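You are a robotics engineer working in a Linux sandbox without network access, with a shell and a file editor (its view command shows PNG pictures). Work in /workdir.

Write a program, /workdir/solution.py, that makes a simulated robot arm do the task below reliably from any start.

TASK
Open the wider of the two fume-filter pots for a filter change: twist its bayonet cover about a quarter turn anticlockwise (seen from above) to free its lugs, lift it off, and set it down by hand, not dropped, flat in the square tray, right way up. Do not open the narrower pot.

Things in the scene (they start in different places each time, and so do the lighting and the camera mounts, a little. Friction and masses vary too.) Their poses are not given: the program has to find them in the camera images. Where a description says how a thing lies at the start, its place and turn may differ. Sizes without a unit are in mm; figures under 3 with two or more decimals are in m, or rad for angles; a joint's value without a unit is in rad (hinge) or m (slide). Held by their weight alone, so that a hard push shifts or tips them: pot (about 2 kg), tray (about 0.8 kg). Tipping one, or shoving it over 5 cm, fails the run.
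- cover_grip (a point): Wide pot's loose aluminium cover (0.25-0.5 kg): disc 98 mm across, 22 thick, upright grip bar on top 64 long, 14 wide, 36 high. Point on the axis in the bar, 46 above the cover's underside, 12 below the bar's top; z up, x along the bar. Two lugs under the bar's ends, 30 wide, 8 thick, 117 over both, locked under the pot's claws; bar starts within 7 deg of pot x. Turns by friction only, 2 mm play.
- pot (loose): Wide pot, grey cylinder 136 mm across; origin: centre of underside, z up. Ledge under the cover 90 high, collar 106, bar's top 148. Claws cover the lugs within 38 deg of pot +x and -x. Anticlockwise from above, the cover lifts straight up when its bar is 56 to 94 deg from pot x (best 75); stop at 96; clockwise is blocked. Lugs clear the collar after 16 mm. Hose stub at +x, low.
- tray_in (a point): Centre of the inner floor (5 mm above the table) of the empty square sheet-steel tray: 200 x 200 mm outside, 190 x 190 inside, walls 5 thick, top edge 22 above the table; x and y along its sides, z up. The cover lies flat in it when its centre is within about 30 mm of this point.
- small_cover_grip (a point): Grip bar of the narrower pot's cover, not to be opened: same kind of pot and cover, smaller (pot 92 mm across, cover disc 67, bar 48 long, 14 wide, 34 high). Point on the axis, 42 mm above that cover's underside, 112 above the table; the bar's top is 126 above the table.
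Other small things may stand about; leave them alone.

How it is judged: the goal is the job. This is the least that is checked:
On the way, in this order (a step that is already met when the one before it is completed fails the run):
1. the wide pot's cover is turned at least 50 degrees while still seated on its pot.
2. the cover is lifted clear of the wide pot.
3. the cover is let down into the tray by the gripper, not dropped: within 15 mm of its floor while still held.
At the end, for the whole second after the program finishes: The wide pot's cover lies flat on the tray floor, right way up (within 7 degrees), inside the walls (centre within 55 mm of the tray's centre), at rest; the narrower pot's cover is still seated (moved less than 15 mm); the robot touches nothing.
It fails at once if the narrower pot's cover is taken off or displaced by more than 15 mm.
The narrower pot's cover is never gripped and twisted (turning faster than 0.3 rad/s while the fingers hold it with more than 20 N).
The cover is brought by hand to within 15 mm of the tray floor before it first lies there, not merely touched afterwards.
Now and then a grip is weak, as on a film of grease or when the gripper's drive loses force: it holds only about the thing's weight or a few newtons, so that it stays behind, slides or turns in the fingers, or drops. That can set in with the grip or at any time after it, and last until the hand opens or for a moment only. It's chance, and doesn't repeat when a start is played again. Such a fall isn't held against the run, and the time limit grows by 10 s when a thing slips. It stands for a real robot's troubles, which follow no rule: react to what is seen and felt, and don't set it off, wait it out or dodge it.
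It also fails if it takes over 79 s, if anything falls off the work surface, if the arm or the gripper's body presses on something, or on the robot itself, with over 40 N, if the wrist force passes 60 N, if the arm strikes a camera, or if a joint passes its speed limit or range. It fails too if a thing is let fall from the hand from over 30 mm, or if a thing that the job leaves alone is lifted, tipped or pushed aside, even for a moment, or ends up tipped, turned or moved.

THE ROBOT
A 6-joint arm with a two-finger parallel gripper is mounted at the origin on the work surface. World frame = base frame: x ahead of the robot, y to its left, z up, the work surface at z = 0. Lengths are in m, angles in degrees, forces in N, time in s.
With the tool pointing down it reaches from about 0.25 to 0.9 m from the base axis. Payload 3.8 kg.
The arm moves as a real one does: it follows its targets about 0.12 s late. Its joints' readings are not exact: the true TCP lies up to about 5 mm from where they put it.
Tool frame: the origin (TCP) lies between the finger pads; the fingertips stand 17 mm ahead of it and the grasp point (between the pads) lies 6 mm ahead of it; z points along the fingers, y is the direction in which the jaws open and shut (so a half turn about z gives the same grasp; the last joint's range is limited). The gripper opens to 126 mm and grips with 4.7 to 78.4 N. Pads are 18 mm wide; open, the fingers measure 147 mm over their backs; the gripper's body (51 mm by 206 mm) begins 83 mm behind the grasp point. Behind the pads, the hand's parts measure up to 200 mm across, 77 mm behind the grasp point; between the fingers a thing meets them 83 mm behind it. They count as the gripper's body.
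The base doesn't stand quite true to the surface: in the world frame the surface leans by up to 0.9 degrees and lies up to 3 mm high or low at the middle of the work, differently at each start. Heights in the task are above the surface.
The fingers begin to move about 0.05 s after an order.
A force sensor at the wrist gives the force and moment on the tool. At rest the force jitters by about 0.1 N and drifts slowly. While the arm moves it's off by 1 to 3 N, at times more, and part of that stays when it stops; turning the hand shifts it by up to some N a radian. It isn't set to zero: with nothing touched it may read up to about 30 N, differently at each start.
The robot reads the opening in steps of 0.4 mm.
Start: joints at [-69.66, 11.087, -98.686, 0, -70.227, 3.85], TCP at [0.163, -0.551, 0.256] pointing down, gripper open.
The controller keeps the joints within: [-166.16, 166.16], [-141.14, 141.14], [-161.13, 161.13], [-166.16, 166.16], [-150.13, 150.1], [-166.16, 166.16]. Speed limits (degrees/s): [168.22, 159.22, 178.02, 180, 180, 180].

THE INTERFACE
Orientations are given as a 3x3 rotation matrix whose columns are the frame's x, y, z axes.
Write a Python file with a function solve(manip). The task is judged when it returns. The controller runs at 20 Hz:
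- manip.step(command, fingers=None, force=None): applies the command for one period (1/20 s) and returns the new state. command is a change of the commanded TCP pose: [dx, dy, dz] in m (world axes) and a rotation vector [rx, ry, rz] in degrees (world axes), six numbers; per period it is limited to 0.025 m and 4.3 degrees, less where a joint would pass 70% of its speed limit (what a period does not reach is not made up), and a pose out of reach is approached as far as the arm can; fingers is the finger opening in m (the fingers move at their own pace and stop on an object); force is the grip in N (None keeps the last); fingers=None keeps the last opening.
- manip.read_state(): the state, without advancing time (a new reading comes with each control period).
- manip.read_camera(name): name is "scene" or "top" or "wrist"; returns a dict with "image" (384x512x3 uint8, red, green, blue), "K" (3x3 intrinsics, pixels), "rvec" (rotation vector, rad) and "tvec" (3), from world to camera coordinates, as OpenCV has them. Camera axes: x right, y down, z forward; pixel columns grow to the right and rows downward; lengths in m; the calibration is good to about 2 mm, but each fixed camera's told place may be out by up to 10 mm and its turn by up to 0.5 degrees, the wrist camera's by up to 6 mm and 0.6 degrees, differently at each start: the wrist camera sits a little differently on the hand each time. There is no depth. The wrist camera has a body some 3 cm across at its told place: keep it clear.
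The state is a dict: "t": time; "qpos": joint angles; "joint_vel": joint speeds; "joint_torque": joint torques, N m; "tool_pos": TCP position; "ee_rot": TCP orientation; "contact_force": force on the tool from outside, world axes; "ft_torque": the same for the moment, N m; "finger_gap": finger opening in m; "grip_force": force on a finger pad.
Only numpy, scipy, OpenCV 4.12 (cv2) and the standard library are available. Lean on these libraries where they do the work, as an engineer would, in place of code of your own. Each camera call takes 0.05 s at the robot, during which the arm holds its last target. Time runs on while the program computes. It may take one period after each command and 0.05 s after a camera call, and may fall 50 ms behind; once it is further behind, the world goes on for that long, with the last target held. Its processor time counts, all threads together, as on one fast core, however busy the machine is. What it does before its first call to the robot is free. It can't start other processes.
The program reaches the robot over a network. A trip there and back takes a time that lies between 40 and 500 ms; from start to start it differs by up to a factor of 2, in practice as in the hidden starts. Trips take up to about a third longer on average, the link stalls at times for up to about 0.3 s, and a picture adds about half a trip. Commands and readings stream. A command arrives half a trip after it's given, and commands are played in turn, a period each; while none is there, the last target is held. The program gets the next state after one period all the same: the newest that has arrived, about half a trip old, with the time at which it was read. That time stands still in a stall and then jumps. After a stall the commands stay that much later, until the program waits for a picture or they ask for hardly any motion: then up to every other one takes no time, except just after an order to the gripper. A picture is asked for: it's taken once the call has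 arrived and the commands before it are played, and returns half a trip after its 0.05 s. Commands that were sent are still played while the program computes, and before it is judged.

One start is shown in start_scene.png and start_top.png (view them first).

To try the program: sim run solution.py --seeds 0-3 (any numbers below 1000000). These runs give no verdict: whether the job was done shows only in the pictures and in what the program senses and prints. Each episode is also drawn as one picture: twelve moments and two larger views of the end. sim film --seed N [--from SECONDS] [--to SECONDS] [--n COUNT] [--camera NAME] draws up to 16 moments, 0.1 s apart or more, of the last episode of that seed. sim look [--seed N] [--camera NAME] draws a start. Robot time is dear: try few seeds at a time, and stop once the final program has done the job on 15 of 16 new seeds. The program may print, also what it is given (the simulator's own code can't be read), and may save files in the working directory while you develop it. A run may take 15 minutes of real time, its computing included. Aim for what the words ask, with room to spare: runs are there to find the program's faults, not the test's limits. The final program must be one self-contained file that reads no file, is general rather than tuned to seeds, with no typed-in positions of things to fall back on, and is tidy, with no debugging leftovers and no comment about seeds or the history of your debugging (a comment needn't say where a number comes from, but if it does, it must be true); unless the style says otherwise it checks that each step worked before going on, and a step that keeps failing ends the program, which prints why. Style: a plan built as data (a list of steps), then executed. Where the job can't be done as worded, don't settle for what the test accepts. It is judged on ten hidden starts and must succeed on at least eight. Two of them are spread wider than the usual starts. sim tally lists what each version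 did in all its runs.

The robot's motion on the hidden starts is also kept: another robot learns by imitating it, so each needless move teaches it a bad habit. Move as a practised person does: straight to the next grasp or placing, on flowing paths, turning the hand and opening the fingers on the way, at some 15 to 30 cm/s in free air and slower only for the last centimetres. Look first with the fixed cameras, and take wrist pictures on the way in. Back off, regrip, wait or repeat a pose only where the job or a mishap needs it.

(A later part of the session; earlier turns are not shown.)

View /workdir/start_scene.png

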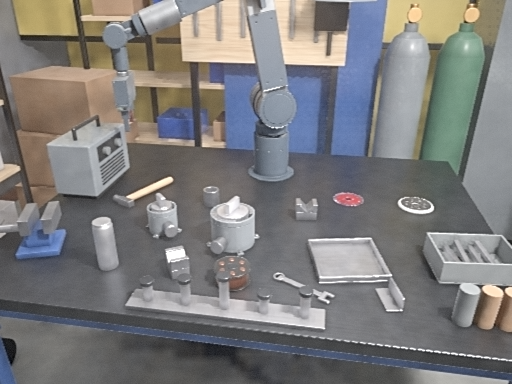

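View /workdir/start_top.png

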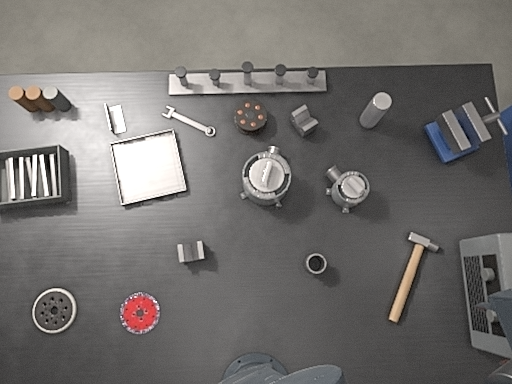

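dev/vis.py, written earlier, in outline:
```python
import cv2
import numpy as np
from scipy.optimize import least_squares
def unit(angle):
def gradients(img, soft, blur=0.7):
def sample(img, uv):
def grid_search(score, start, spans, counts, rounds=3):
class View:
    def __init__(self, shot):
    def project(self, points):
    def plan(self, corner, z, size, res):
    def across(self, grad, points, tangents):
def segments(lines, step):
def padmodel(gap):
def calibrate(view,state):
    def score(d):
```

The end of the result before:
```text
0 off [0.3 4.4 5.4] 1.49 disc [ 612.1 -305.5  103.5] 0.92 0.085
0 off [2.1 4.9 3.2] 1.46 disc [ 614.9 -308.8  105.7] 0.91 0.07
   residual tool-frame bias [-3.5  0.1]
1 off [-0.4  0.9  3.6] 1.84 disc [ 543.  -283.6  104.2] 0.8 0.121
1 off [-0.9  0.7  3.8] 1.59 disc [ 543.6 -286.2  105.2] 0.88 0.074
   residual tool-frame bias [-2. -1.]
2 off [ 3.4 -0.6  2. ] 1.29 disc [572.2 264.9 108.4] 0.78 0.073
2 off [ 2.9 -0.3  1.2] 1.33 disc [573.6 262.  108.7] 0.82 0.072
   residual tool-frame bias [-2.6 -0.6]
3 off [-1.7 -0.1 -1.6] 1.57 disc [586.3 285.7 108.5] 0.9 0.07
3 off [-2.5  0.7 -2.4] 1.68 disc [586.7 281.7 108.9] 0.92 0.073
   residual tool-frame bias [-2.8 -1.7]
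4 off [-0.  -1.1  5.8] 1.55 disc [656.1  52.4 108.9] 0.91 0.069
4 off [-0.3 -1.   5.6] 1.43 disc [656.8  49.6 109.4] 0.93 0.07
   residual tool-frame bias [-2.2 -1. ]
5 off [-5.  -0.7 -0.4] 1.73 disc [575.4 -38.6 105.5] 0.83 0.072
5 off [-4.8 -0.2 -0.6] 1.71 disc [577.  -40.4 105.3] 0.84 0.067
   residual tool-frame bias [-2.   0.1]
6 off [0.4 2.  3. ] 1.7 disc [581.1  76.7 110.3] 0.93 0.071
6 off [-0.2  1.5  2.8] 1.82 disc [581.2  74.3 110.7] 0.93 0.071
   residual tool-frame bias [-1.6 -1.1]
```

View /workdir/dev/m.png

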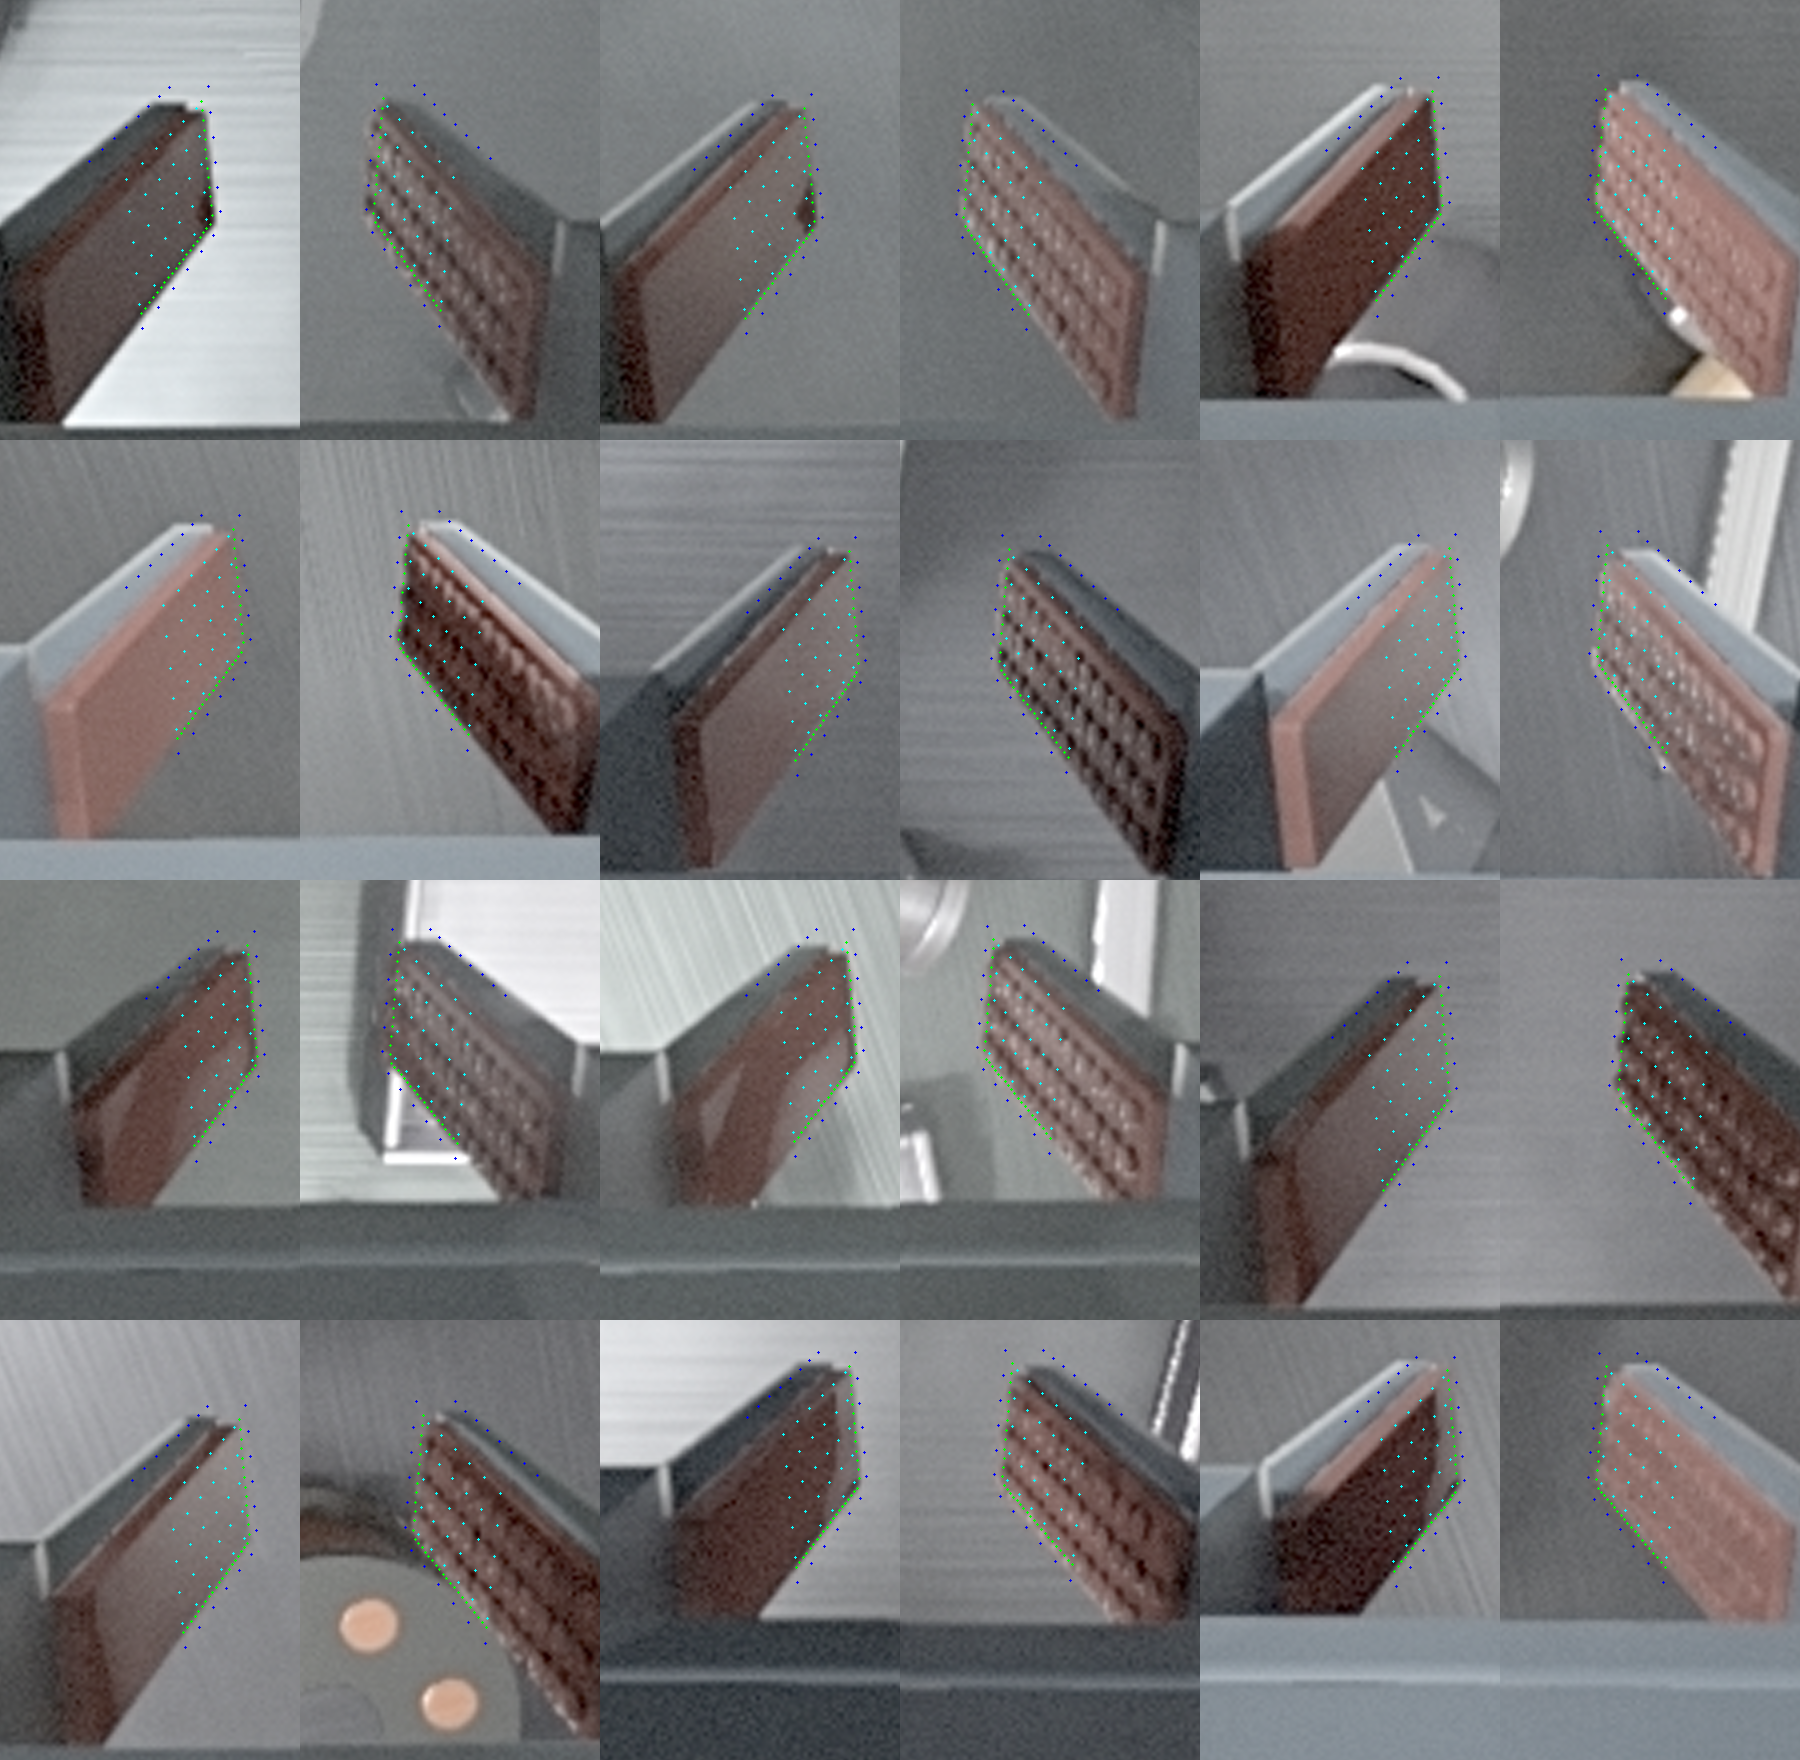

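```bash
cd /workdir; cat > dev/t3.py <<'E'
import sys;sys.path.insert(0,'dev')
import pickle,time,v0,vis
from vis import *
np.set_printoptions(precision=1,suppress=True)
for PW,PT in ((.009,.017),(.009,.015),(.008,.015)):
  vis.PW,vis.PT=PW,PT
  O=[]
  for i in range(16):
    d=pickle.load(open('dev/g_%02d.pkl'%i,'rb'));s=d['s'];off,q=calibrate(View(d['wrist']),s);O.append([*(s['ee_rot'].T@off*1e3),q])
  O=np.array(O);print(PW,PT,O.mean(0),O.std(0))
  if PT==.017: print(O.T)
  for dr in (.049,.0485,.048):
   vis.DISC_R=dr;E=[]
   for i in range(7):
    d=pickle.load(open('dev/h_%02d.pkl'%i,'rb'));cal=[];Rs=[]
    for w,s in (('w1','s1'),('w2','s2')):
        v=View(d[w]);s=d[s];off,q=calibrate(v,s);Rs.append(s['ee_rot']);v.eye=v.eye+off
        o=s['tool_pos'][:2]-.11;gx,gy=v0.ugrad(v.plan(o,.11,(220,220),.001),4)
        _,m,_,p=cv2.minMaxLoc(v0.ring(gx,gy,49)+v0.ring(gx,gy,68));c=np.array([*(o+np.array(p)*.001),.11])
        cal.append(fit_disc(v,c)[0])
    E.append([*np.linalg.solve((Rs[0]-Rs[1])[:2,:2],(cal[0]-cal[1])[:2]),cal[0][2]])
   E=np.array(E)*1e3;print('   ',dr,E.mean(0),E.std(0))
E
python3 dev/t3.py
```

```text
0.009 0.017 [-0.3  0.9  3.3  1.6] [2.2 2.6 2.5 0.1]
[[ 2.   1.  -1.1  2.8 -2.2 -5.  -0.7 -0.5  0.5 -1.7  3.3  1.8 -3.4 -1.6
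  -1.2  1.9]
 [-1.1  4.8  0.9 -0.4  0.5 -0.6 -1.6  2.4  2.5 -1.8 -1.6  4.5  1.5 -2.6
   6.6 -0. ]
 [ 4.   3.8  4.6  1.2 -1.6  0.   7.   4.4  3.2  4.6  0.6 -0.   6.4  4.8
   6.4  3. ]
 [ 1.6  1.4  1.7  1.6  1.3  1.8  1.6  1.6  1.6  1.7  1.6  1.7  1.6  1.6
   1.5  1.7]]
    0.049 [ -2.4  -0.7 107. ] [0.6 0.6 2.4]
    0.0485 [ -1.7  -0.7 109.8] [0.6 0.6 2.4]
    0.048 [ -0.9  -0.7 112.6] [0.6 0.6 2.4]
0.009 0.015 [-0.3  0.9  1.2  1.6] [2.3 2.6 2.5 0.1]
    0.049 [ -2.3  -0.6 109.1] [0.6 0.8 2.5]
    0.0485 [ -1.6  -0.6 111.9] [0.6 0.8 2.5]
    0.048 [ -0.8  -0.6 114.7] [0.6 0.8 2.5]
0.008 0.015 [0.4 0.9 1.2 1.6] [2.3 2.6 2.5 0.1]
    0.049 [ -1.6  -0.9 109.1] [0.7 0.5 2.4]
    0.0485 [ -0.9  -0.9 111.9] [0.7 0.5 2.4]
    0.048 [ -0.2  -0.9 114.7] [0.7 0.5 2.4]
```

```bash
cd /workdir; cat > solution.py <<'E'
"""Twist the bayonet cover off the wide filter pot and set it down in the tray.

The job is the list of steps PLAN at the end of this file. A step that does not
work raises Mishap, and the work goes on with the steps that it names for that.
Lengths are in m, angles in degrees, forces in N, times in s.
"""
from collections import Counter, namedtuple

import cv2
import numpy as np
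from scipy.optimize import least_squares
from scipy.signal.windows import tukey

cv2.setNumThreads(1)

# The things. Heights on the cover are above its underside.
DISC_RADIUS = 0.0485        # the disc's top face, inside the rounded rim
DISC_TOP = 0.022
BAR_TOP = 0.058
BAR_WIDTH = 0.014
GRIP_HEIGHT = 0.046
POT_RADIUS = 0.068
LEDGE = 0.090
COLLAR = 0.106
SLOT_ANGLE = 75.0           # middle of the lug slots, from pot x
SLOT_HALF_SPAN = 37.0
TRAY_HALF = 0.100
TRAY_RIM = 0.022
TRAY_FLOOR = 0.005

# The robot.
PERIOD = 0.05
GRASP_AHEAD = 0.006         # grasp point ahead of the TCP
PAD_HALF_WIDTH = 0.008      # the red face of a pad, as the wrist camera sees it
PAD_TIP = 0.015
WRIST_RANGE = 160.0
REACH = (0.25, 0.90)

# The motion.
FREE_SPEED = 0.27
DOWN_SPEED = 0.20
NEAR_SPEED = 0.12
TOUCH_SPEED = 0.016
TURN_SPEED = 65.0
RAMP = 0.5
VIEW_HEIGHT = 0.078         # TCP above its grasping place for a wrist picture
CARRY_HEIGHT = 0.165        # cover's underside above the table
TOUCH_MARGIN = 0.014        # height from which the floor is felt for
WIDE_GAP = 0.126
READY_GAP = 0.050
GRIP_FORCE = 40.0
TOUCH_GRIP_FORCE = 18.0     # lets the pads slide before the floor is pressed hard
TOUCH_FORCE = 6.0
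MAX_FAILURES = 3

UP = np.array([0.0, 0.0, 1.0])


class Mishap(Exception):
    """A step did not work."""


def unit(angle):
    """Horizontal unit vectors at the given angles."""
    a = np.radians(angle)
    return np.stack([np.cos(a), np.sin(a), np.zeros_like(a)], -1)


def half_turn_wrap(angle):
    return (angle + 90.0) % 180.0 - 90.0


# ---------------------------------------------------------------- vision

def edge_field(grey, soft):
    """Image gradient, scaled towards unit length where it is above `soft`."""
    grey = cv2.GaussianBlur(grey, (0, 0), 0.7)
    g = np.dstack([cv2.Sobel(grey, cv2.CV_32F, 1, 0), cv2.Sobel(grey, cv2.CV_32F, 0, 1)]) / 8
    return g / np.sqrt(g[..., :1] ** 2 + g[..., 1:] ** 2 + soft ** 2)


def sample(image, uv):
    grid = uv.reshape(-1, uv.shape[-2], 2).astype(np.float32)
    return cv2.remap(image, grid, None, cv2.INTER_LINEAR).reshape(uv.shape[:-1] + image.shape[2:])


def grid_search(score, start, spans, counts):
    """Maximise a vectorised score on ever finer grids; gives (place, score)."""
    best, spans, counts = np.array(start, float), np.array(spans, float), np.array(counts)
    for _ in range(3):
        axes = [np.linspace(b - s, b + s, n) for b, s, n in zip(best, spans, counts)]
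        trials = np.stack(np.meshgrid(*axes), -1).reshape(-1, len(best))
        values = score(trials)
        best = trials[values.argmax()]
        spans, counts = 2 * spans / (counts - 1), np.full(len(best), 7)
    return best, float(values.max())


class View:
    """A picture with its camera model."""

    def __init__(self, shot):
        self.rgb = np.asarray(shot["image"], np.float32)
        self.grey = cv2.cvtColor(self.rgb, cv2.COLOR_RGB2GRAY)
        rot = cv2.Rodrigues(np.asarray(shot["rvec"], float))[0]
        self.eye = -rot.T @ np.ravel(shot["tvec"])
        self.kr = np.asarray(shot["K"]) @ rot

    def project(self, points):
        q = (points - self.eye) @ self.kr.T
        return q[..., :2] / q[..., 2:]

    def plan_view(self, corner, size, res):
        """The picture laid on the level plane through `corner`; columns run along x."""
        h = self.kr @ np.column_stack([[res, 0, 0], [0, res, 0], corner - self.eye])
        return cv2.warpPerspective(self.grey, h, size, borderMode=cv2.BORDER_REPLICATE,
                                   flags=cv2.INTER_LINEAR | cv2.WARP_INVERSE_MAP)

    def across(self, edges, points, tangents):
        """Edge strength across lines in space; positive if brighter left of the tangent."""
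        uv = self.project(points)
        t = self.project(points + 1e-3 * tangents) - uv
        g = sample(edges, uv)
        return (g[..., 0] * t[..., 1] - g[..., 1] * t[..., 0]) / np.hypot(t[..., 0], t[..., 1])


def search_area(view, z, res, around=None, half=None):
    """Plan view of a square about a place, or of the arm's reach; gives (picture, corner)."""
    if around is None:
        corner, extent = np.array([0.15, -0.70, z]), (0.80, 1.40)
    else:
        corner, extent = np.array([around[0] - half, around[1] - half, z]), (2 * half, 2 * half)
    return view.plan_view(corner, tuple(int(e / res) for e in extent), res), corner


def find_rings(view, z, radii, res, around=None, half=None, count=1):
    """The best centres of concentric bright circles at height z, as (centre, score)."""
    picture, corner = search_area(view, z, res, around, half)
    edges = edge_field(picture, 4.0)
    n = int(max(radii) / res) + 3
    y, x = np.mgrid[-n:n + 1, -n:n + 1]
    r = np.hypot(x, y) + 1e-9
    rings = [np.exp(-0.5 * ((r - radius / res) / 0.6) ** 2) for radius in radii]
    weight = sum(ring / ring.sum() for ring in rings) / len(rings)
    score = -sum(cv2.filter2D(np.ascontiguousarray(edges[..., i]), -1, weight * axis / r)
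                 for i, axis in enumerate((x, y)))
    found = []
    for _ in range(count):
        _, best, _, pixel = cv2.minMaxLoc(score)
        found.append((corner + res * np.append(pixel, 0), best))
        cv2.circle(score, pixel, n // 2, -1.0, -1)
    return found


def find_pot_yaw(view, centre):
    """Pot x, up to a half turn, from the two dark lug slots in the collar."""
    angles = np.arange(0.0, 360.0)
    ring = np.append(centre[:2], centre[2] - LEDGE - DISC_TOP + COLLAR) \
        + unit(angles)[:, None] * np.linspace(0.054, 0.060, 7)[:, None]
    shade = sample(view.grey, view.project(ring)).mean(1)
    off_slot = np.abs(half_turn_wrap(angles - angles[:180, None] - SLOT_ANGLE)) - SLOT_HALF_SPAN
    pattern = np.sign(off_slot) * (np.abs(off_slot) < 25)
    return float(angles[(pattern @ shade).argmax()])


def find_tray(view):
    """Centre of the tray's rim and how well a bright square fits there."""
    res = 0.004
    picture, corner = search_area(view, TRAY_RIM, res)
    edges = edge_field(picture, 4.0)
    side = round(TRAY_HALF / res)
    pad = np.array(picture.shape[::-1]) / 2
    size = int(2 * np.linalg.norm(pad))
    rough = []
    for yaw in np.arange(0.0, 90.0, 4.0):
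        turn = cv2.getRotationMatrix2D(tuple(pad), yaw, 1.0)
        turn[:, 2] += size / 2 - pad
        g = cv2.transform(cv2.warpAffine(edges, turn, (size, size)), turn[:, :2])
        gx, gy = cv2.blur(g[..., 0], (1, 2 * side - 3)), cv2.blur(g[..., 1], (2 * side - 3, 1))
        sides = [np.roll(gx, side, 1), -np.roll(gx, -side, 1),
                 np.roll(gy, side, 0), -np.roll(gy, -side, 0)]
        _, best, _, pixel = cv2.minMaxLoc(sum(sides) + np.minimum.reduce(sides))
        xy = corner[:2] + res * (cv2.invertAffineTransform(turn) @ np.append(pixel, 1))
        rough.append((best, *xy, yaw))
    edges = edge_field(view.grey, 6.0)
    along = np.linspace(-0.9, 0.9, 12)[:, None]

    def score(poses):
        yaw = poses[:, 2, None, None] + np.arange(0.0, 360.0, 90.0)[:, None]
        centre = np.insert(poses[:, :2], 2, TRAY_RIM, 1)[:, None, None]
        tangent = unit(yaw + 90)
        points = centre + TRAY_HALF * (unit(yaw) + along * tangent)
        return view.across(edges, points, tangent).mean((1, 2))

    pose, quality = grid_search(score, max(rough)[1:], (0.006, 0.006, 4.0), (7, 7, 7))
    return np.append(pose[:2], TRAY_RIM), quality


def find_mount_error(view, state):
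    """How far the wrist camera is from its told place (tool axes), from the open pads."""
    rot, tcp = state["ee_rot"], state["tool_pos"]
    w, tip = PAD_HALF_WIDTH, PAD_TIP
    crosswise, lengthwise = np.linspace(-0.9 * w, 0.9 * w, 10), np.linspace(-0.008, tip - 0.001, 14)
    outline, tangents, red, not_red = [], [], [], []
    for side in (-1, 1):
        y = side * state["finger_gap"] / 2
        outline += [(x, y, tip) for x in crosswise] + [(-w, y, z) for z in lengthwise]
        tangents += [(1, 0, 0)] * len(crosswise) + [(0, 0, 1)] * len(lengthwise)
        red += [(x, y, z) for x in crosswise[::3] for z in lengthwise[::3]]
        not_red += [(x, y, tip + 0.003) for x in crosswise[::2]]
        not_red += [(x, y + out, z) for x, out in ((-w - 0.002, 0), (w + 0.001, side * 0.004))
                    for z in lengthwise[::2]]
    outline, red, not_red = (np.array(p) @ rot.T + tcp for p in (outline, red, not_red))
    tangents = np.array(tangents) @ rot.T
    r, g, _ = cv2.split(cv2.GaussianBlur(view.rgb, (0, 0), 0.8))
    redness = np.clip(10 * (r - g) / (r + g + 15), 0, 1)
    edges = edge_field(view.grey, 5.0)

    def score(errors):
        shift = (errors @ rot.T)[:, None]
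        return (np.abs(view.across(edges, outline - shift, tangents)).mean(1)
                + sample(redness, view.project(red - shift)).mean(1)
                - sample(redness, view.project(not_red - shift)).mean(1))

    return grid_search(score, (0, 0, 0), (0.009, 0.009, 0.009), (15, 15, 9))


def fit_disc(view, centre):
    """Centre of the disc's top face, its height from its size, and the share of rim seen."""
    angles = np.arange(0.0, 360.0, 3.0)
    spokes = centre + unit(angles)[:, None] * (DISC_RADIUS + np.arange(-0.004, 0.004, 1e-4))[:, None]
    strength = view.across(edge_field(view.grey, 25.0), spokes, unit(angles + 90)[:, None])
    rim = spokes[np.arange(len(angles)), strength.argmax(1)][strength.max(1) > 0.1, :2]
    if len(rim) < 10:
        return centre, 0.0
    fit = least_squares(lambda q: np.linalg.norm(rim - q[:2], axis=1) - q[2],
                        np.append(centre[:2], DISC_RADIUS), loss="cauchy", f_scale=3e-4, x_scale=1e-3)
    centre = view.eye + (np.append(fit.x[:2], centre[2]) - view.eye) * DISC_RADIUS / fit.x[2]
    return centre, np.sum(np.abs(fit.fun) < 7e-4) / len(angles)


def find_bar_yaw(view, disc):
    """The bar's direction, up to a half turn, and how much it stands out from the others."""
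    edges = edge_field(view.grey, 6.0)
    top = disc + (BAR_TOP - DISC_TOP) * UP
    along = np.linspace(-0.028, 0.028, 20)[:, None]
    beside = np.arange(-0.012, 0.0121, 0.0006)[:, None, None]

    def score(yaws):
        yaw = yaws[:, :, None]
        lines = view.across(edges, top + along * unit(yaw) + beside * unit(yaw + 90), unit(yaw))
        return (lines.mean(2) ** 2).mean(1)

    yaws = np.arange(0.0, 180.0, 2.0)[:, None]
    values = score(yaws)
    yaw, best = grid_search(score, yaws[values.argmax()], [2.0], [7])
    return float(yaw[0]), best / (np.median(values) + 1e-3)


# ---------------------------------------------------------------- motion

def leg(shift=(0.0, 0.0, 0.0), turn=0.0, speed=FREE_SPEED):
    """One smooth stroke, as rows of (dx, dy, dz, dyaw) per period."""
    cruise = max(np.linalg.norm(shift) / speed, abs(turn) / TURN_SPEED)
    duration = cruise + RAMP if cruise > RAMP else 2 * np.sqrt(cruise * RAMP)
    n = max(int(np.ceil(duration / PERIOD)), 3)
    pace = tukey(n + 2, min(1.0, 2 * RAMP / (n * PERIOD)))[1:-1]
    return np.outer(pace / pace.sum(), np.append(shift, turn))


def blend(first, second, start):
    """Two strokes as one; the second sets in at period `start` of the first."""
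    start = max(start, 0)
    path = np.zeros((max(len(first), start + len(second)), 4))
    path[:len(first)] += first
    path[start:start + len(second)] += second
    return path


def periods_to_cover(path, distance):
    return int(np.searchsorted(np.cumsum(np.linalg.norm(path[:, :3], axis=1)), distance))


class Arm:
    """The robot with its hand pointing down; keeps track of the commanded pose."""

    def __init__(self, manip):
        self.manip = manip
        self.sync()

    def sync(self):
        """Take the pose that the arm rests in as the commanded one."""
        self.state = self.manip.read_state()
        rot = self.state["ee_rot"]
        self.pos = np.array(self.state["tool_pos"], float)
        self.yaw = np.degrees(np.arctan2(rot[1][0], rot[0][0]))

    @property
    def force(self):
        return np.array(self.state["contact_force"], float)

    def step(self, row=(0.0, 0.0, 0.0, 0.0), fingers=None, force=None):
        self.state = self.manip.step([*row[:3], 0.0, 0.0, row[3]], fingers, force)
        self.pos = self.pos + row[:3]
        self.yaw += row[3]

    def follow(self, path, watch=None, fingers=None, force=None):
        """Play a path; `watch` is called after each period."""
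        for row in path:
            self.step(row, fingers, force)
            fingers = force = None
            if watch:
                watch()

    def wait(self, done, timeout):
        """Hold still until `done()`; tells whether that came in time."""
        for _ in range(round(timeout / PERIOD)):
            if done():
                return True
            self.step()
        return done()

    def turn_to(self, yaw, place, then=0.0):
        """Least turn that aligns the jaws with `yaw` at `place` and leaves room to turn `then`."""
        bearing = np.degrees(np.arctan2(place[1], place[0]))
        turns = half_turn_wrap(yaw - self.yaw) + np.array([0.0, -180.0, 180.0])
        wrist = bearing - self.yaw - turns
        excess = np.maximum(np.maximum(np.abs(wrist), np.abs(wrist - then)) - WRIST_RANGE, 0)
        return turns[np.argmin(100 * excess + np.abs(turns))]


# ---------------------------------------------------------------- the steps

class Job:
    """What is known of the scene, and the steps that work on it."""

    def __init__(self, manip):
        self.manip = manip
        self.arm = Arm(manip)
        self.pot = self.pot_yaw = None      # centre of the seated cover's underside; pot x
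        self.cover = self.bar_yaw = None    # centre of the cover's underside; its bar
        self.seated = True
        self.tray = None                    # centre of the tray's floor
        self.mount_error = None
        self.idle_force = None

    def tcp_at_grasp(self):
        return self.cover + (GRIP_HEIGHT + GRASP_AHEAD) * UP

    def twist_left(self):
        if not self.seated:
            return 0.0
        return SLOT_ANGLE - ((self.bar_yaw - self.pot_yaw + 40.0) % 180.0 - 40.0)

    def holding(self):
        state = self.arm.state
        return abs(state["finger_gap"] - BAR_WIDTH) < 0.003 and state["grip_force"] > 1.0

    def wrist_view(self):
        view = View(self.manip.read_camera("wrist"))
        self.arm.sync()
        if self.mount_error is None:
            error, quality = find_mount_error(view, self.arm.state)
            if quality < 0.8:
                raise Mishap("the finger pads are not seen")
            self.mount_error = error
        view.eye = view.eye + self.arm.state["ee_rot"] @ self.mount_error
        return view

    def survey(self):
        view = View(self.manip.read_camera("top"))
        (disc, quality), = find_rings(view, LEDGE + DISC_TOP, (DISC_RADIUS, POT_RADIUS), 0.0025)
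        if quality < 0.55:
            raise Mishap("the wide pot is not seen")
        rim, quality = find_tray(view)
        if quality < 0.4:
            raise Mishap("the tray is not seen")
        self.pot = self.cover = disc - DISC_TOP * UP
        self.pot_yaw = self.bar_yaw = find_pot_yaw(view, disc)
        self.tray = rim + (TRAY_FLOOR - TRAY_RIM) * UP

    def reach(self):
        arm = self.arm
        goal = self.tcp_at_grasp() + VIEW_HEIGHT * UP
        arm.follow(leg(goal - arm.pos, arm.turn_to(self.bar_yaw, goal, self.twist_left())))

    def sight_pot(self):
        view = self.wrist_view()
        (disc, _), = find_rings(view, LEDGE + DISC_TOP, (DISC_RADIUS, POT_RADIUS), 0.0015, self.pot, 0.12)
        disc, seen = fit_disc(view, disc)
        if seen < 0.4:
            raise Mishap("the cover is not seen on the pot")
        self.pot_yaw = find_pot_yaw(view, disc)
        self.bar_yaw, _ = find_bar_yaw(view, disc)
        self.cover = disc - DISC_TOP * UP
        self.tray = self.tray + self.cover - self.pot
        self.pot = self.cover

    def grasp(self):
        arm = self.arm
        shift = self.tcp_at_grasp() - arm.pos
        turn = arm.turn_to(self.bar_yaw, self.cover, self.twist_left())
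        align = leg(shift * (1, 1, 0), turn, NEAR_SPEED)
        arm.follow(blend(align, leg(shift * UP, speed=NEAR_SPEED), 0), fingers=READY_GAP, force=GRIP_FORCE)
        self.idle_force = arm.force
        arm.step(fingers=0.0)
        arm.wait(lambda: self.holding() and arm.state["grip_force"] > 0.7 * GRIP_FORCE, 2.0)

    def twist(self):
        self.arm.follow(leg(turn=self.twist_left()))

    def carry(self):
        arm = self.arm
        rise = leg((self.tray[2] - TRAY_FLOOR + CARRY_HEIGHT - self.cover[2]) * UP, speed=0.15)
        over = leg((self.tray - arm.pos) * (1, 1, 0))
        path = blend(rise, over, periods_to_cover(rise, 0.03))
        down = leg((TRAY_FLOOR + TOUCH_MARGIN - CARRY_HEIGHT) * UP, speed=DOWN_SPEED)
        path = blend(path, down, len(path) - periods_to_cover(over, 0.09))
        arm.follow(path)

    def set_down(self):
        arm = self.arm
        free = arm.force[2]
        for _ in range(40):
            arm.step((0, 0, -TOUCH_SPEED * PERIOD, 0), force=TOUCH_GRIP_FORCE)
            if arm.force[2] - free > TOUCH_FORCE:
                return
        raise Mishap("no floor")

    def release(self):
        arm = self.arm
        arm.follow(np.zeros((5, 4)), fingers=WIDE_GAP)
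        arm.follow(leg(VIEW_HEIGHT * UP, speed=DOWN_SPEED))
        self.wrist_view()


def solve(manip):
    job = Job(manip)
    for step in (Job.survey, Job.reach, Job.sight_pot, Job.grasp, Job.twist, Job.carry, Job.set_down, Job.release):
        step(job)
E
cat > dev/t4.py <<'E'
import sys;sys.path.insert(0,'.')
import pickle,time
from solution import *
np.set_printoptions(precision=3,suppress=True)
a=[]
for i in range(16):
    d=pickle.load(open('dev/g_%02d.pkl'%i,'rb'));v=View(d['top']);t=time.process_time()
    (c,q),=find_rings(v,.112,(DISC_RADIUS,POT_RADIUS),.0025);y=find_pot_yaw(v,c);t1=time.process_time();r,q2=find_tray(v)
    print(i,c,round(q,2),half_turn_wrap(y),r,round(q2,2),round(t1-t,3),round(time.process_time()-t1,3))
    im=d['top']['image'][...,::-1].copy();P=lambda p:tuple(int(round(x)) for x in v.project(p))
    cv2.circle(im,P(r),3,(0,0,255),-1);cv2.line(im,P(c-.08*unit(y)),P(c+.08*unit(y)),(0,0,255));a.append(im[90:290,40:470])
cv2.imwrite('dev/m.png',np.vstack([np.hstack(a[i*4:i*4+4]) for i in range(4)]))
for i in range(7):
    d=pickle.load(open('dev/h_%02d.pkl'%i,'rb'))
    for w,s in (('w1','s1'),('w2','s2')):
        v=View(d[w]);s=d[s];t=time.process_time();e,q=find_mount_error(v,s);v.eye+=s['ee_rot']@e
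        (c,q1),=find_rings(v,.112,(DISC_RADIUS,POT_RADIUS),.0015,s['tool_pos'],.12);c,q2=fit_disc(v,c)
        b,q3=find_bar_yaw(v,c)
        print(i,e*1e3,round(q,2),c*1e3,round(q1,2),round(q2,2),half_turn_wrap(find_pot_yaw(v,c)),round(half_turn_wrap(b),1),round(q3,1),round(time.process_time()-t,3))
E
python3 dev/t4.py
```

View /workdir/dev/m.png

```text
0 [0.515 0.048 0.112] 0.86 -40.0 [0.543 0.403 0.022] 0.95 0.204 0.312
1 [ 0.608 -0.287  0.112] 0.79 36.0 [0.604 0.273 0.022] 0.99 0.194 0.301
2 [ 0.545 -0.285  0.112] 0.8 5.0 [0.492 0.361 0.022] 0.98 0.187 0.299
3 [0.58  0.27  0.112] 0.78 -33.0 [ 0.465 -0.084  0.022] 0.97 0.19 0.314
4 [0.58  0.285 0.112] 0.86 -35.0 [0.553 0.062 0.022] 0.98 0.187 0.307
5 [ 0.575 -0.035  0.112] 0.83 -18.0 [ 0.573 -0.323  0.022] 0.98 0.19 0.298
6 [0.655 0.055 0.112] 0.83 -10.0 [ 0.493 -0.378  0.022] 0.98 0.187 0.3
7 [0.58  0.078 0.112] 0.8 -22.0 [0.588 0.378 0.022] 0.95 0.186 0.3
8 [0.502 0.343 0.112] 0.84 23.0 [ 0.539 -0.347  0.022] 0.98 0.186 0.309
9 [0.512 0.033 0.112] 0.83 22.0 [0.674 0.249 0.022] 0.99 0.183 0.299
10 [0.463 0.31  0.112] 0.77 -38.0 [ 0.55  -0.33   0.022] 0.99 0.177 0.295
11 [0.455 0.02  0.112] 0.88 -29.0 [0.609 0.276 0.022] 0.98 0.182 0.302
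12 [0.653 0.128 0.112] 0.82 -25.0 [0.549 0.403 0.022] 0.99 0.123 0.219
13 [0.59  0.093 0.112] 0.82 -19.0 [0.508 0.379 0.022] 0.95 0.115 0.206
14 [0.6   0.302 0.112] 0.84 -36.0 [ 0.623 -0.357  0.022] 0.86 0.116 0.205
15 [ 0.605 -0.36   0.112] 0.81 29.0 [0.518 0.219 0.022] 0.98 0.118 0.21
0 [1.    4.286 3.5  ] 1.51 [ 613.476 -305.248  108.306] 0.76 0.94 36.0 34.6 31.4 0.161
0 [ 2.714  5.143 -0.25 ] 1.41 [ 615.407 -307.363  111.795] 0.83 0.98 36.0 35.2 40.8 0.097
1 [0.143 1.    1.25 ] 1.83 [ 544.245 -283.767  109.142] 0.83 0.9 6.0 6.6 31.9 0.12
1 [-0.143  0.571  1.5  ] 1.61 [ 543.768 -284.811  110.362] 0.84 0.93 5.0 6.8 62.8 0.149
2 [ 3.571 -0.714  0.   ] 1.25 [573.107 265.212 112.984] 0.9 0.9 -33.0 -28.3 60.6 0.193
2 [ 3.143 -0.429 -1.   ] 1.34 [573.816 263.152 113.832] 0.88 0.88 -33.0 -28.4 26.3 0.178
3 [-1.    -0.143 -3.75 ] 1.53 [587.57  285.787 113.365] 0.93 0.93 -34.0 -28.1 14.2 0.182
3 [-1.571  0.714 -4.5  ] 1.68 [587.055 283.348 113.936] 0.95 0.97 -34.0 -28.1 16.4 0.188
4 [ 0.714 -1.143  3.5  ] 1.53 [657.629  52.498 114.158] 0.91 0.97 -10.0 -10.7 19.0 0.174
4 [ 0.571 -0.857  3.75 ] 1.39 [657.184  51.106 114.039] 0.92 0.96 -10.0 -10.4 19.7 0.174
5 [-4.143 -0.714 -2.75 ] 1.75 [576.959 -38.408 110.854] 0.88 0.91 -18.0 -17.0 57.2 0.17
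5 [-4.    -0.143 -2.5  ] 1.7 [577.388 -39.003 109.843] 0.84 0.95 -18.0 -17.4 28.3 0.177
6 [1.143 2.143 0.75 ] 1.7 [582.449  76.563 115.166] 0.93 0.92 -22.0 -16.4 71.4 0.161
6 [0.571 1.429 0.75 ] 1.82 [581.552  75.876 115.639] 0.9 0.94 -22.0 -16.1 50.3 0.163
```

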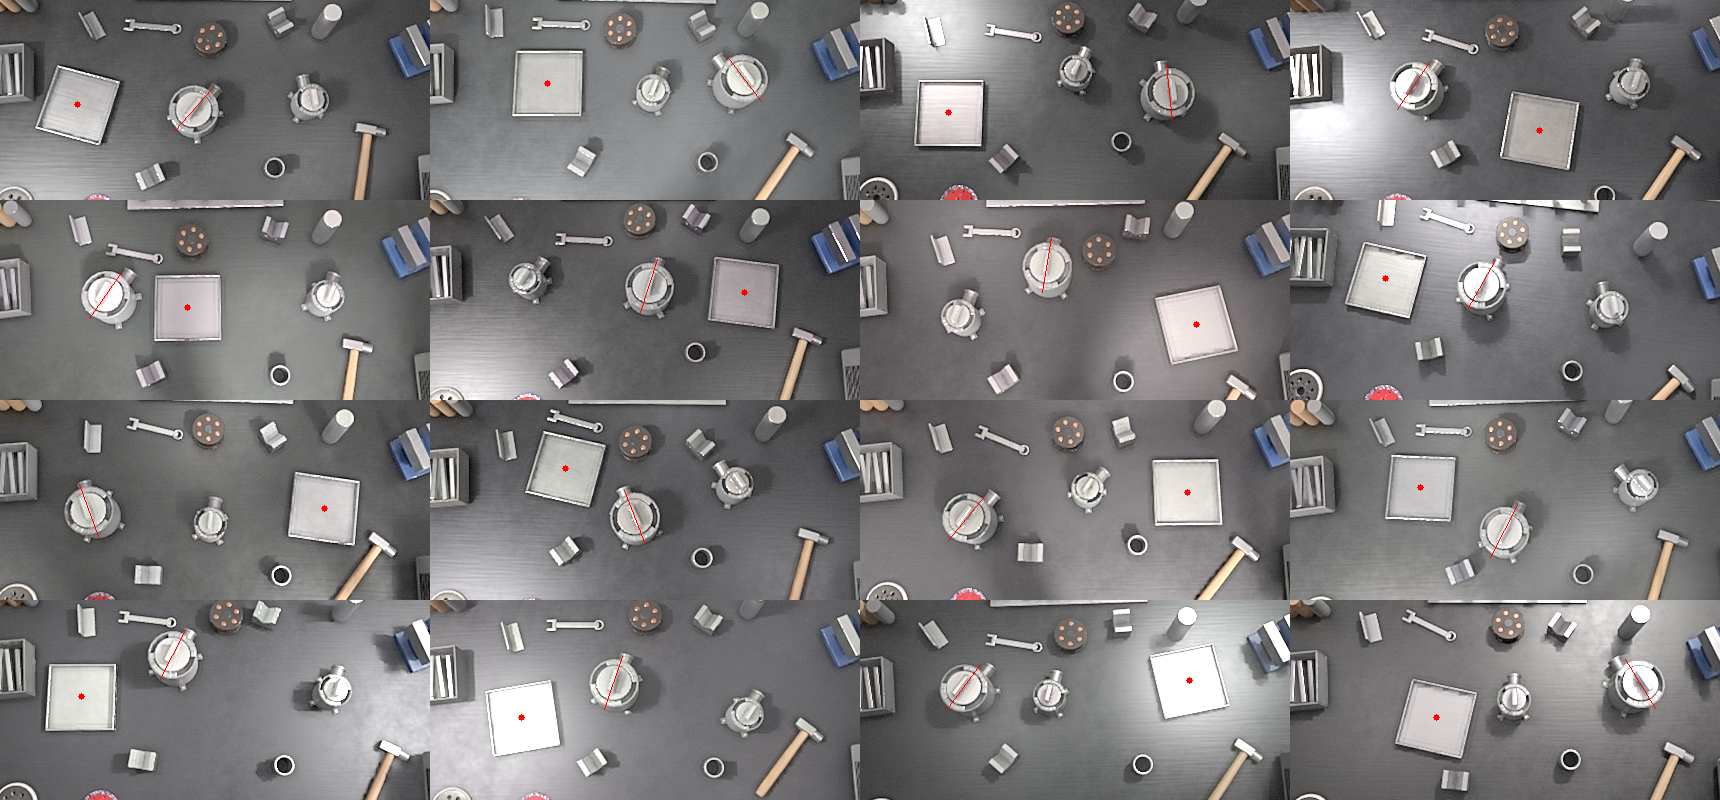

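```bash
cd /workdir; cat > dev/wrap.py <<'E'

# ---- development wrapper
import pickle as _pk, os as _os, traceback as _tb
_solve=solve
class _Proxy:
    def __init__(s,m): s.m=m; s.log=[]; s.pics=[]; s.phase=''; s.k=0; s.seen={}; s.weak=False
    def read_state(s): return s.m.read_state()
    def read_camera(s,n):
        r=s.m.read_camera(n); s.pics.append((n,s.phase,r,s.m.read_state())); return r
    def step(s,c,f=None,F=None):
        s.k+=1
        f,F=_fault(s,f,F)
        st=s.m.step(c,f,F); s.log.append((s.phase,np.array(c),f,F,st)); return st
def _fault(s,f,F): return f,F
#FAULT
def solve(m):
    p=_Proxy(m);np.set_printoptions(precision=4,suppress=True);jobs=[]
    _init=Job.__init__
    def init(j,mm): _init(j,mm); jobs.append(j)
    Job.__init__=init
    import sys
    names={v.__code__:k for k,v in vars(Job).items() if callable(v) and hasattr(v,'__code__')}
    def phase():
        f=sys._getframe();n=None
        while f:
            if f.f_code in names: n=(names[f.f_code],f)
            f=f.f_back
        if n and n[1] is not p.__dict__.get('fr'):
            p.fr=n[1];p.phase=n[0];p.k=0;p.seen[n[0]]=p.seen.get(n[0],0)+1;tl.append('%s@%.1f'%(n[0],m.read_state()['t']))
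    tl=[]
    st,rc=p.step,p.read_camera
    p.step=lambda *a:(phase(),st(*a))[1]; p.read_camera=lambda n:(phase(),rc(n))[1]
    try: _solve(p)
    except Exception: print(_tb.format_exc())
    j=jobs[0];name='%.3f_%.3f'%tuple(j.tray[:2]) if j.tray is not None else 'x'
    print(' '.join(tl))
    print('log',name,{k:(np.round(v,4).tolist() if isinstance(v,(np.ndarray,float)) else v) for k,v in vars(j).items() if k in('pot','pot_yaw','cover','bar_yaw','mount_error','seated')})
    for ph in dict.fromkeys(l[0] for l in p.log):
        if ph in('grasp','twist','carry','lift','set_down'):
            F=np.array([l[4]['contact_force'] for l in p.log if l[0]==ph])-[l[4]['contact_force'] for l in p.log if l[0]=='grasp'][0]
            print('  ',ph,'lat %.1f z %.1f..%.1f'%(np.hypot(F[:,0],F[:,1]).max(),F[:,2].min(),F[:,2].max()),end='')
    print()
    _pk.dump(dict(log=p.log,pics=p.pics,job={k:v for k,v in vars(j).items() if isinstance(v,(np.ndarray,float,bool))}),open('/workdir/dev/r_%s.pkl'%name,'wb'))
E
cat > dev/show.py <<'E'
import sys,pickle,numpy as np
np.set_printoptions(suppress=True,linewidth=200)
d=pickle.load(open('dev/r_%s.pkl'%sys.argv[1],'rb'));L=d['log'];ph=sys.argv[3:] ;n=int(sys.argv[2])
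g=[l[4] for l in L if l[0]=='grasp'][0]
for i,(p,c,f,F,s) in enumerate(L):
    if (p in ph or not ph and p!='reach') and i%n==0:
        R=s['ee_rot'];print('%-9s %.2f'%(p,s['t']),(s['tool_pos']*1e3).round(1),'%.1f'%np.degrees(np.arctan2(R[1,0],R[0,0])),'F',(R.T@(s['contact_force']-g['contact_force'])*[1,1,-1]).round(1),'T',(s['ft_torque']-g['ft_torque']).round(2),'gap %.1f grip %.1f'%(s['finger_gap']*1e3,s['grip_force']),f if f is not None else '')
E
cat solution.py dev/wrap.py > dev/run.py; sim run dev/run.py --seeds 1-2
```

```text
seed 1: ran (14.14 s, 0.17 s of it while the program computed)
  peaks (forces smoothed over 0.04 s; joint_speed as a share of its limit): {'wrist_N': 4.22, 'joint_speed': 0.35}
  printed:
    Traceback (most recent call last):
      File "/workdir/dev/run.py", line 473, in solve
        try: _solve(p)
             ~~~~~~^^^
      File "/workdir/dev/run.py", line 440, in solve
        step(job)
        ~~~~^^^^^
      File "/workdir/dev/run.py", line 428, in set_down
        raise Mishap("no floor")
    program.Mishap: no floor
    
    survey@0.0 reach@0.4 sight_pot@2.9 grasp@3.4 twist@5.2 carry@6.9 set_down@10.6
    log 0.614_0.256 {'pot': [0.6177, -0.3044, 0.0857], 'pot_yaw': 36.0, 'cover': [0.6177, -0.3044, 0.0857], 'bar_yaw': 34.5185, 'seated': True, 'mount_error': [0.0009, 0.006, 0.0037]}
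       grasp lat 1.8 z -0.9..3.6   twist lat 1.3 z -0.5..2.8   carry lat 2.8 z -3.4..1.9   set_down lat 1.0 z -1.2..0.3
seed 2: ran (15.91 s, 0.23 s of it while the program computed)
  peaks (forces smoothed over 0.04 s; joint_speed as a share of its limit): {'wrist_N': 37.62, 'joint_speed': 0.34}
  printed:
    survey@0.0 reach@0.5 sight_pot@4.4 grasp@5.0 twist@6.7 carry@8.3 set_down@11.3 release@12.9
    log 0.460_-0.087 {'pot': [0.5755, 0.2668, 0.0912], 'pot_yaw': 146.0, 'cover': [0.5755, 0.2668, 0.0912], 'bar_yaw': 151.7037, 'seated': True, 'mount_error': [0.005, -0.0024, -0.0005]}
       grasp lat 2.5 z -0.4..2.7   twist lat 1.6 z 0.7..2.8   carry lat 2.6 z -6.1..2.5   set_down lat 6.7 z -5.3..19.1
seed 1 drawn, picture: /workdir/pics/film_25_1.png
seed 2 drawn, picture: /workdir/pics/film_25_2.png
2 run
```

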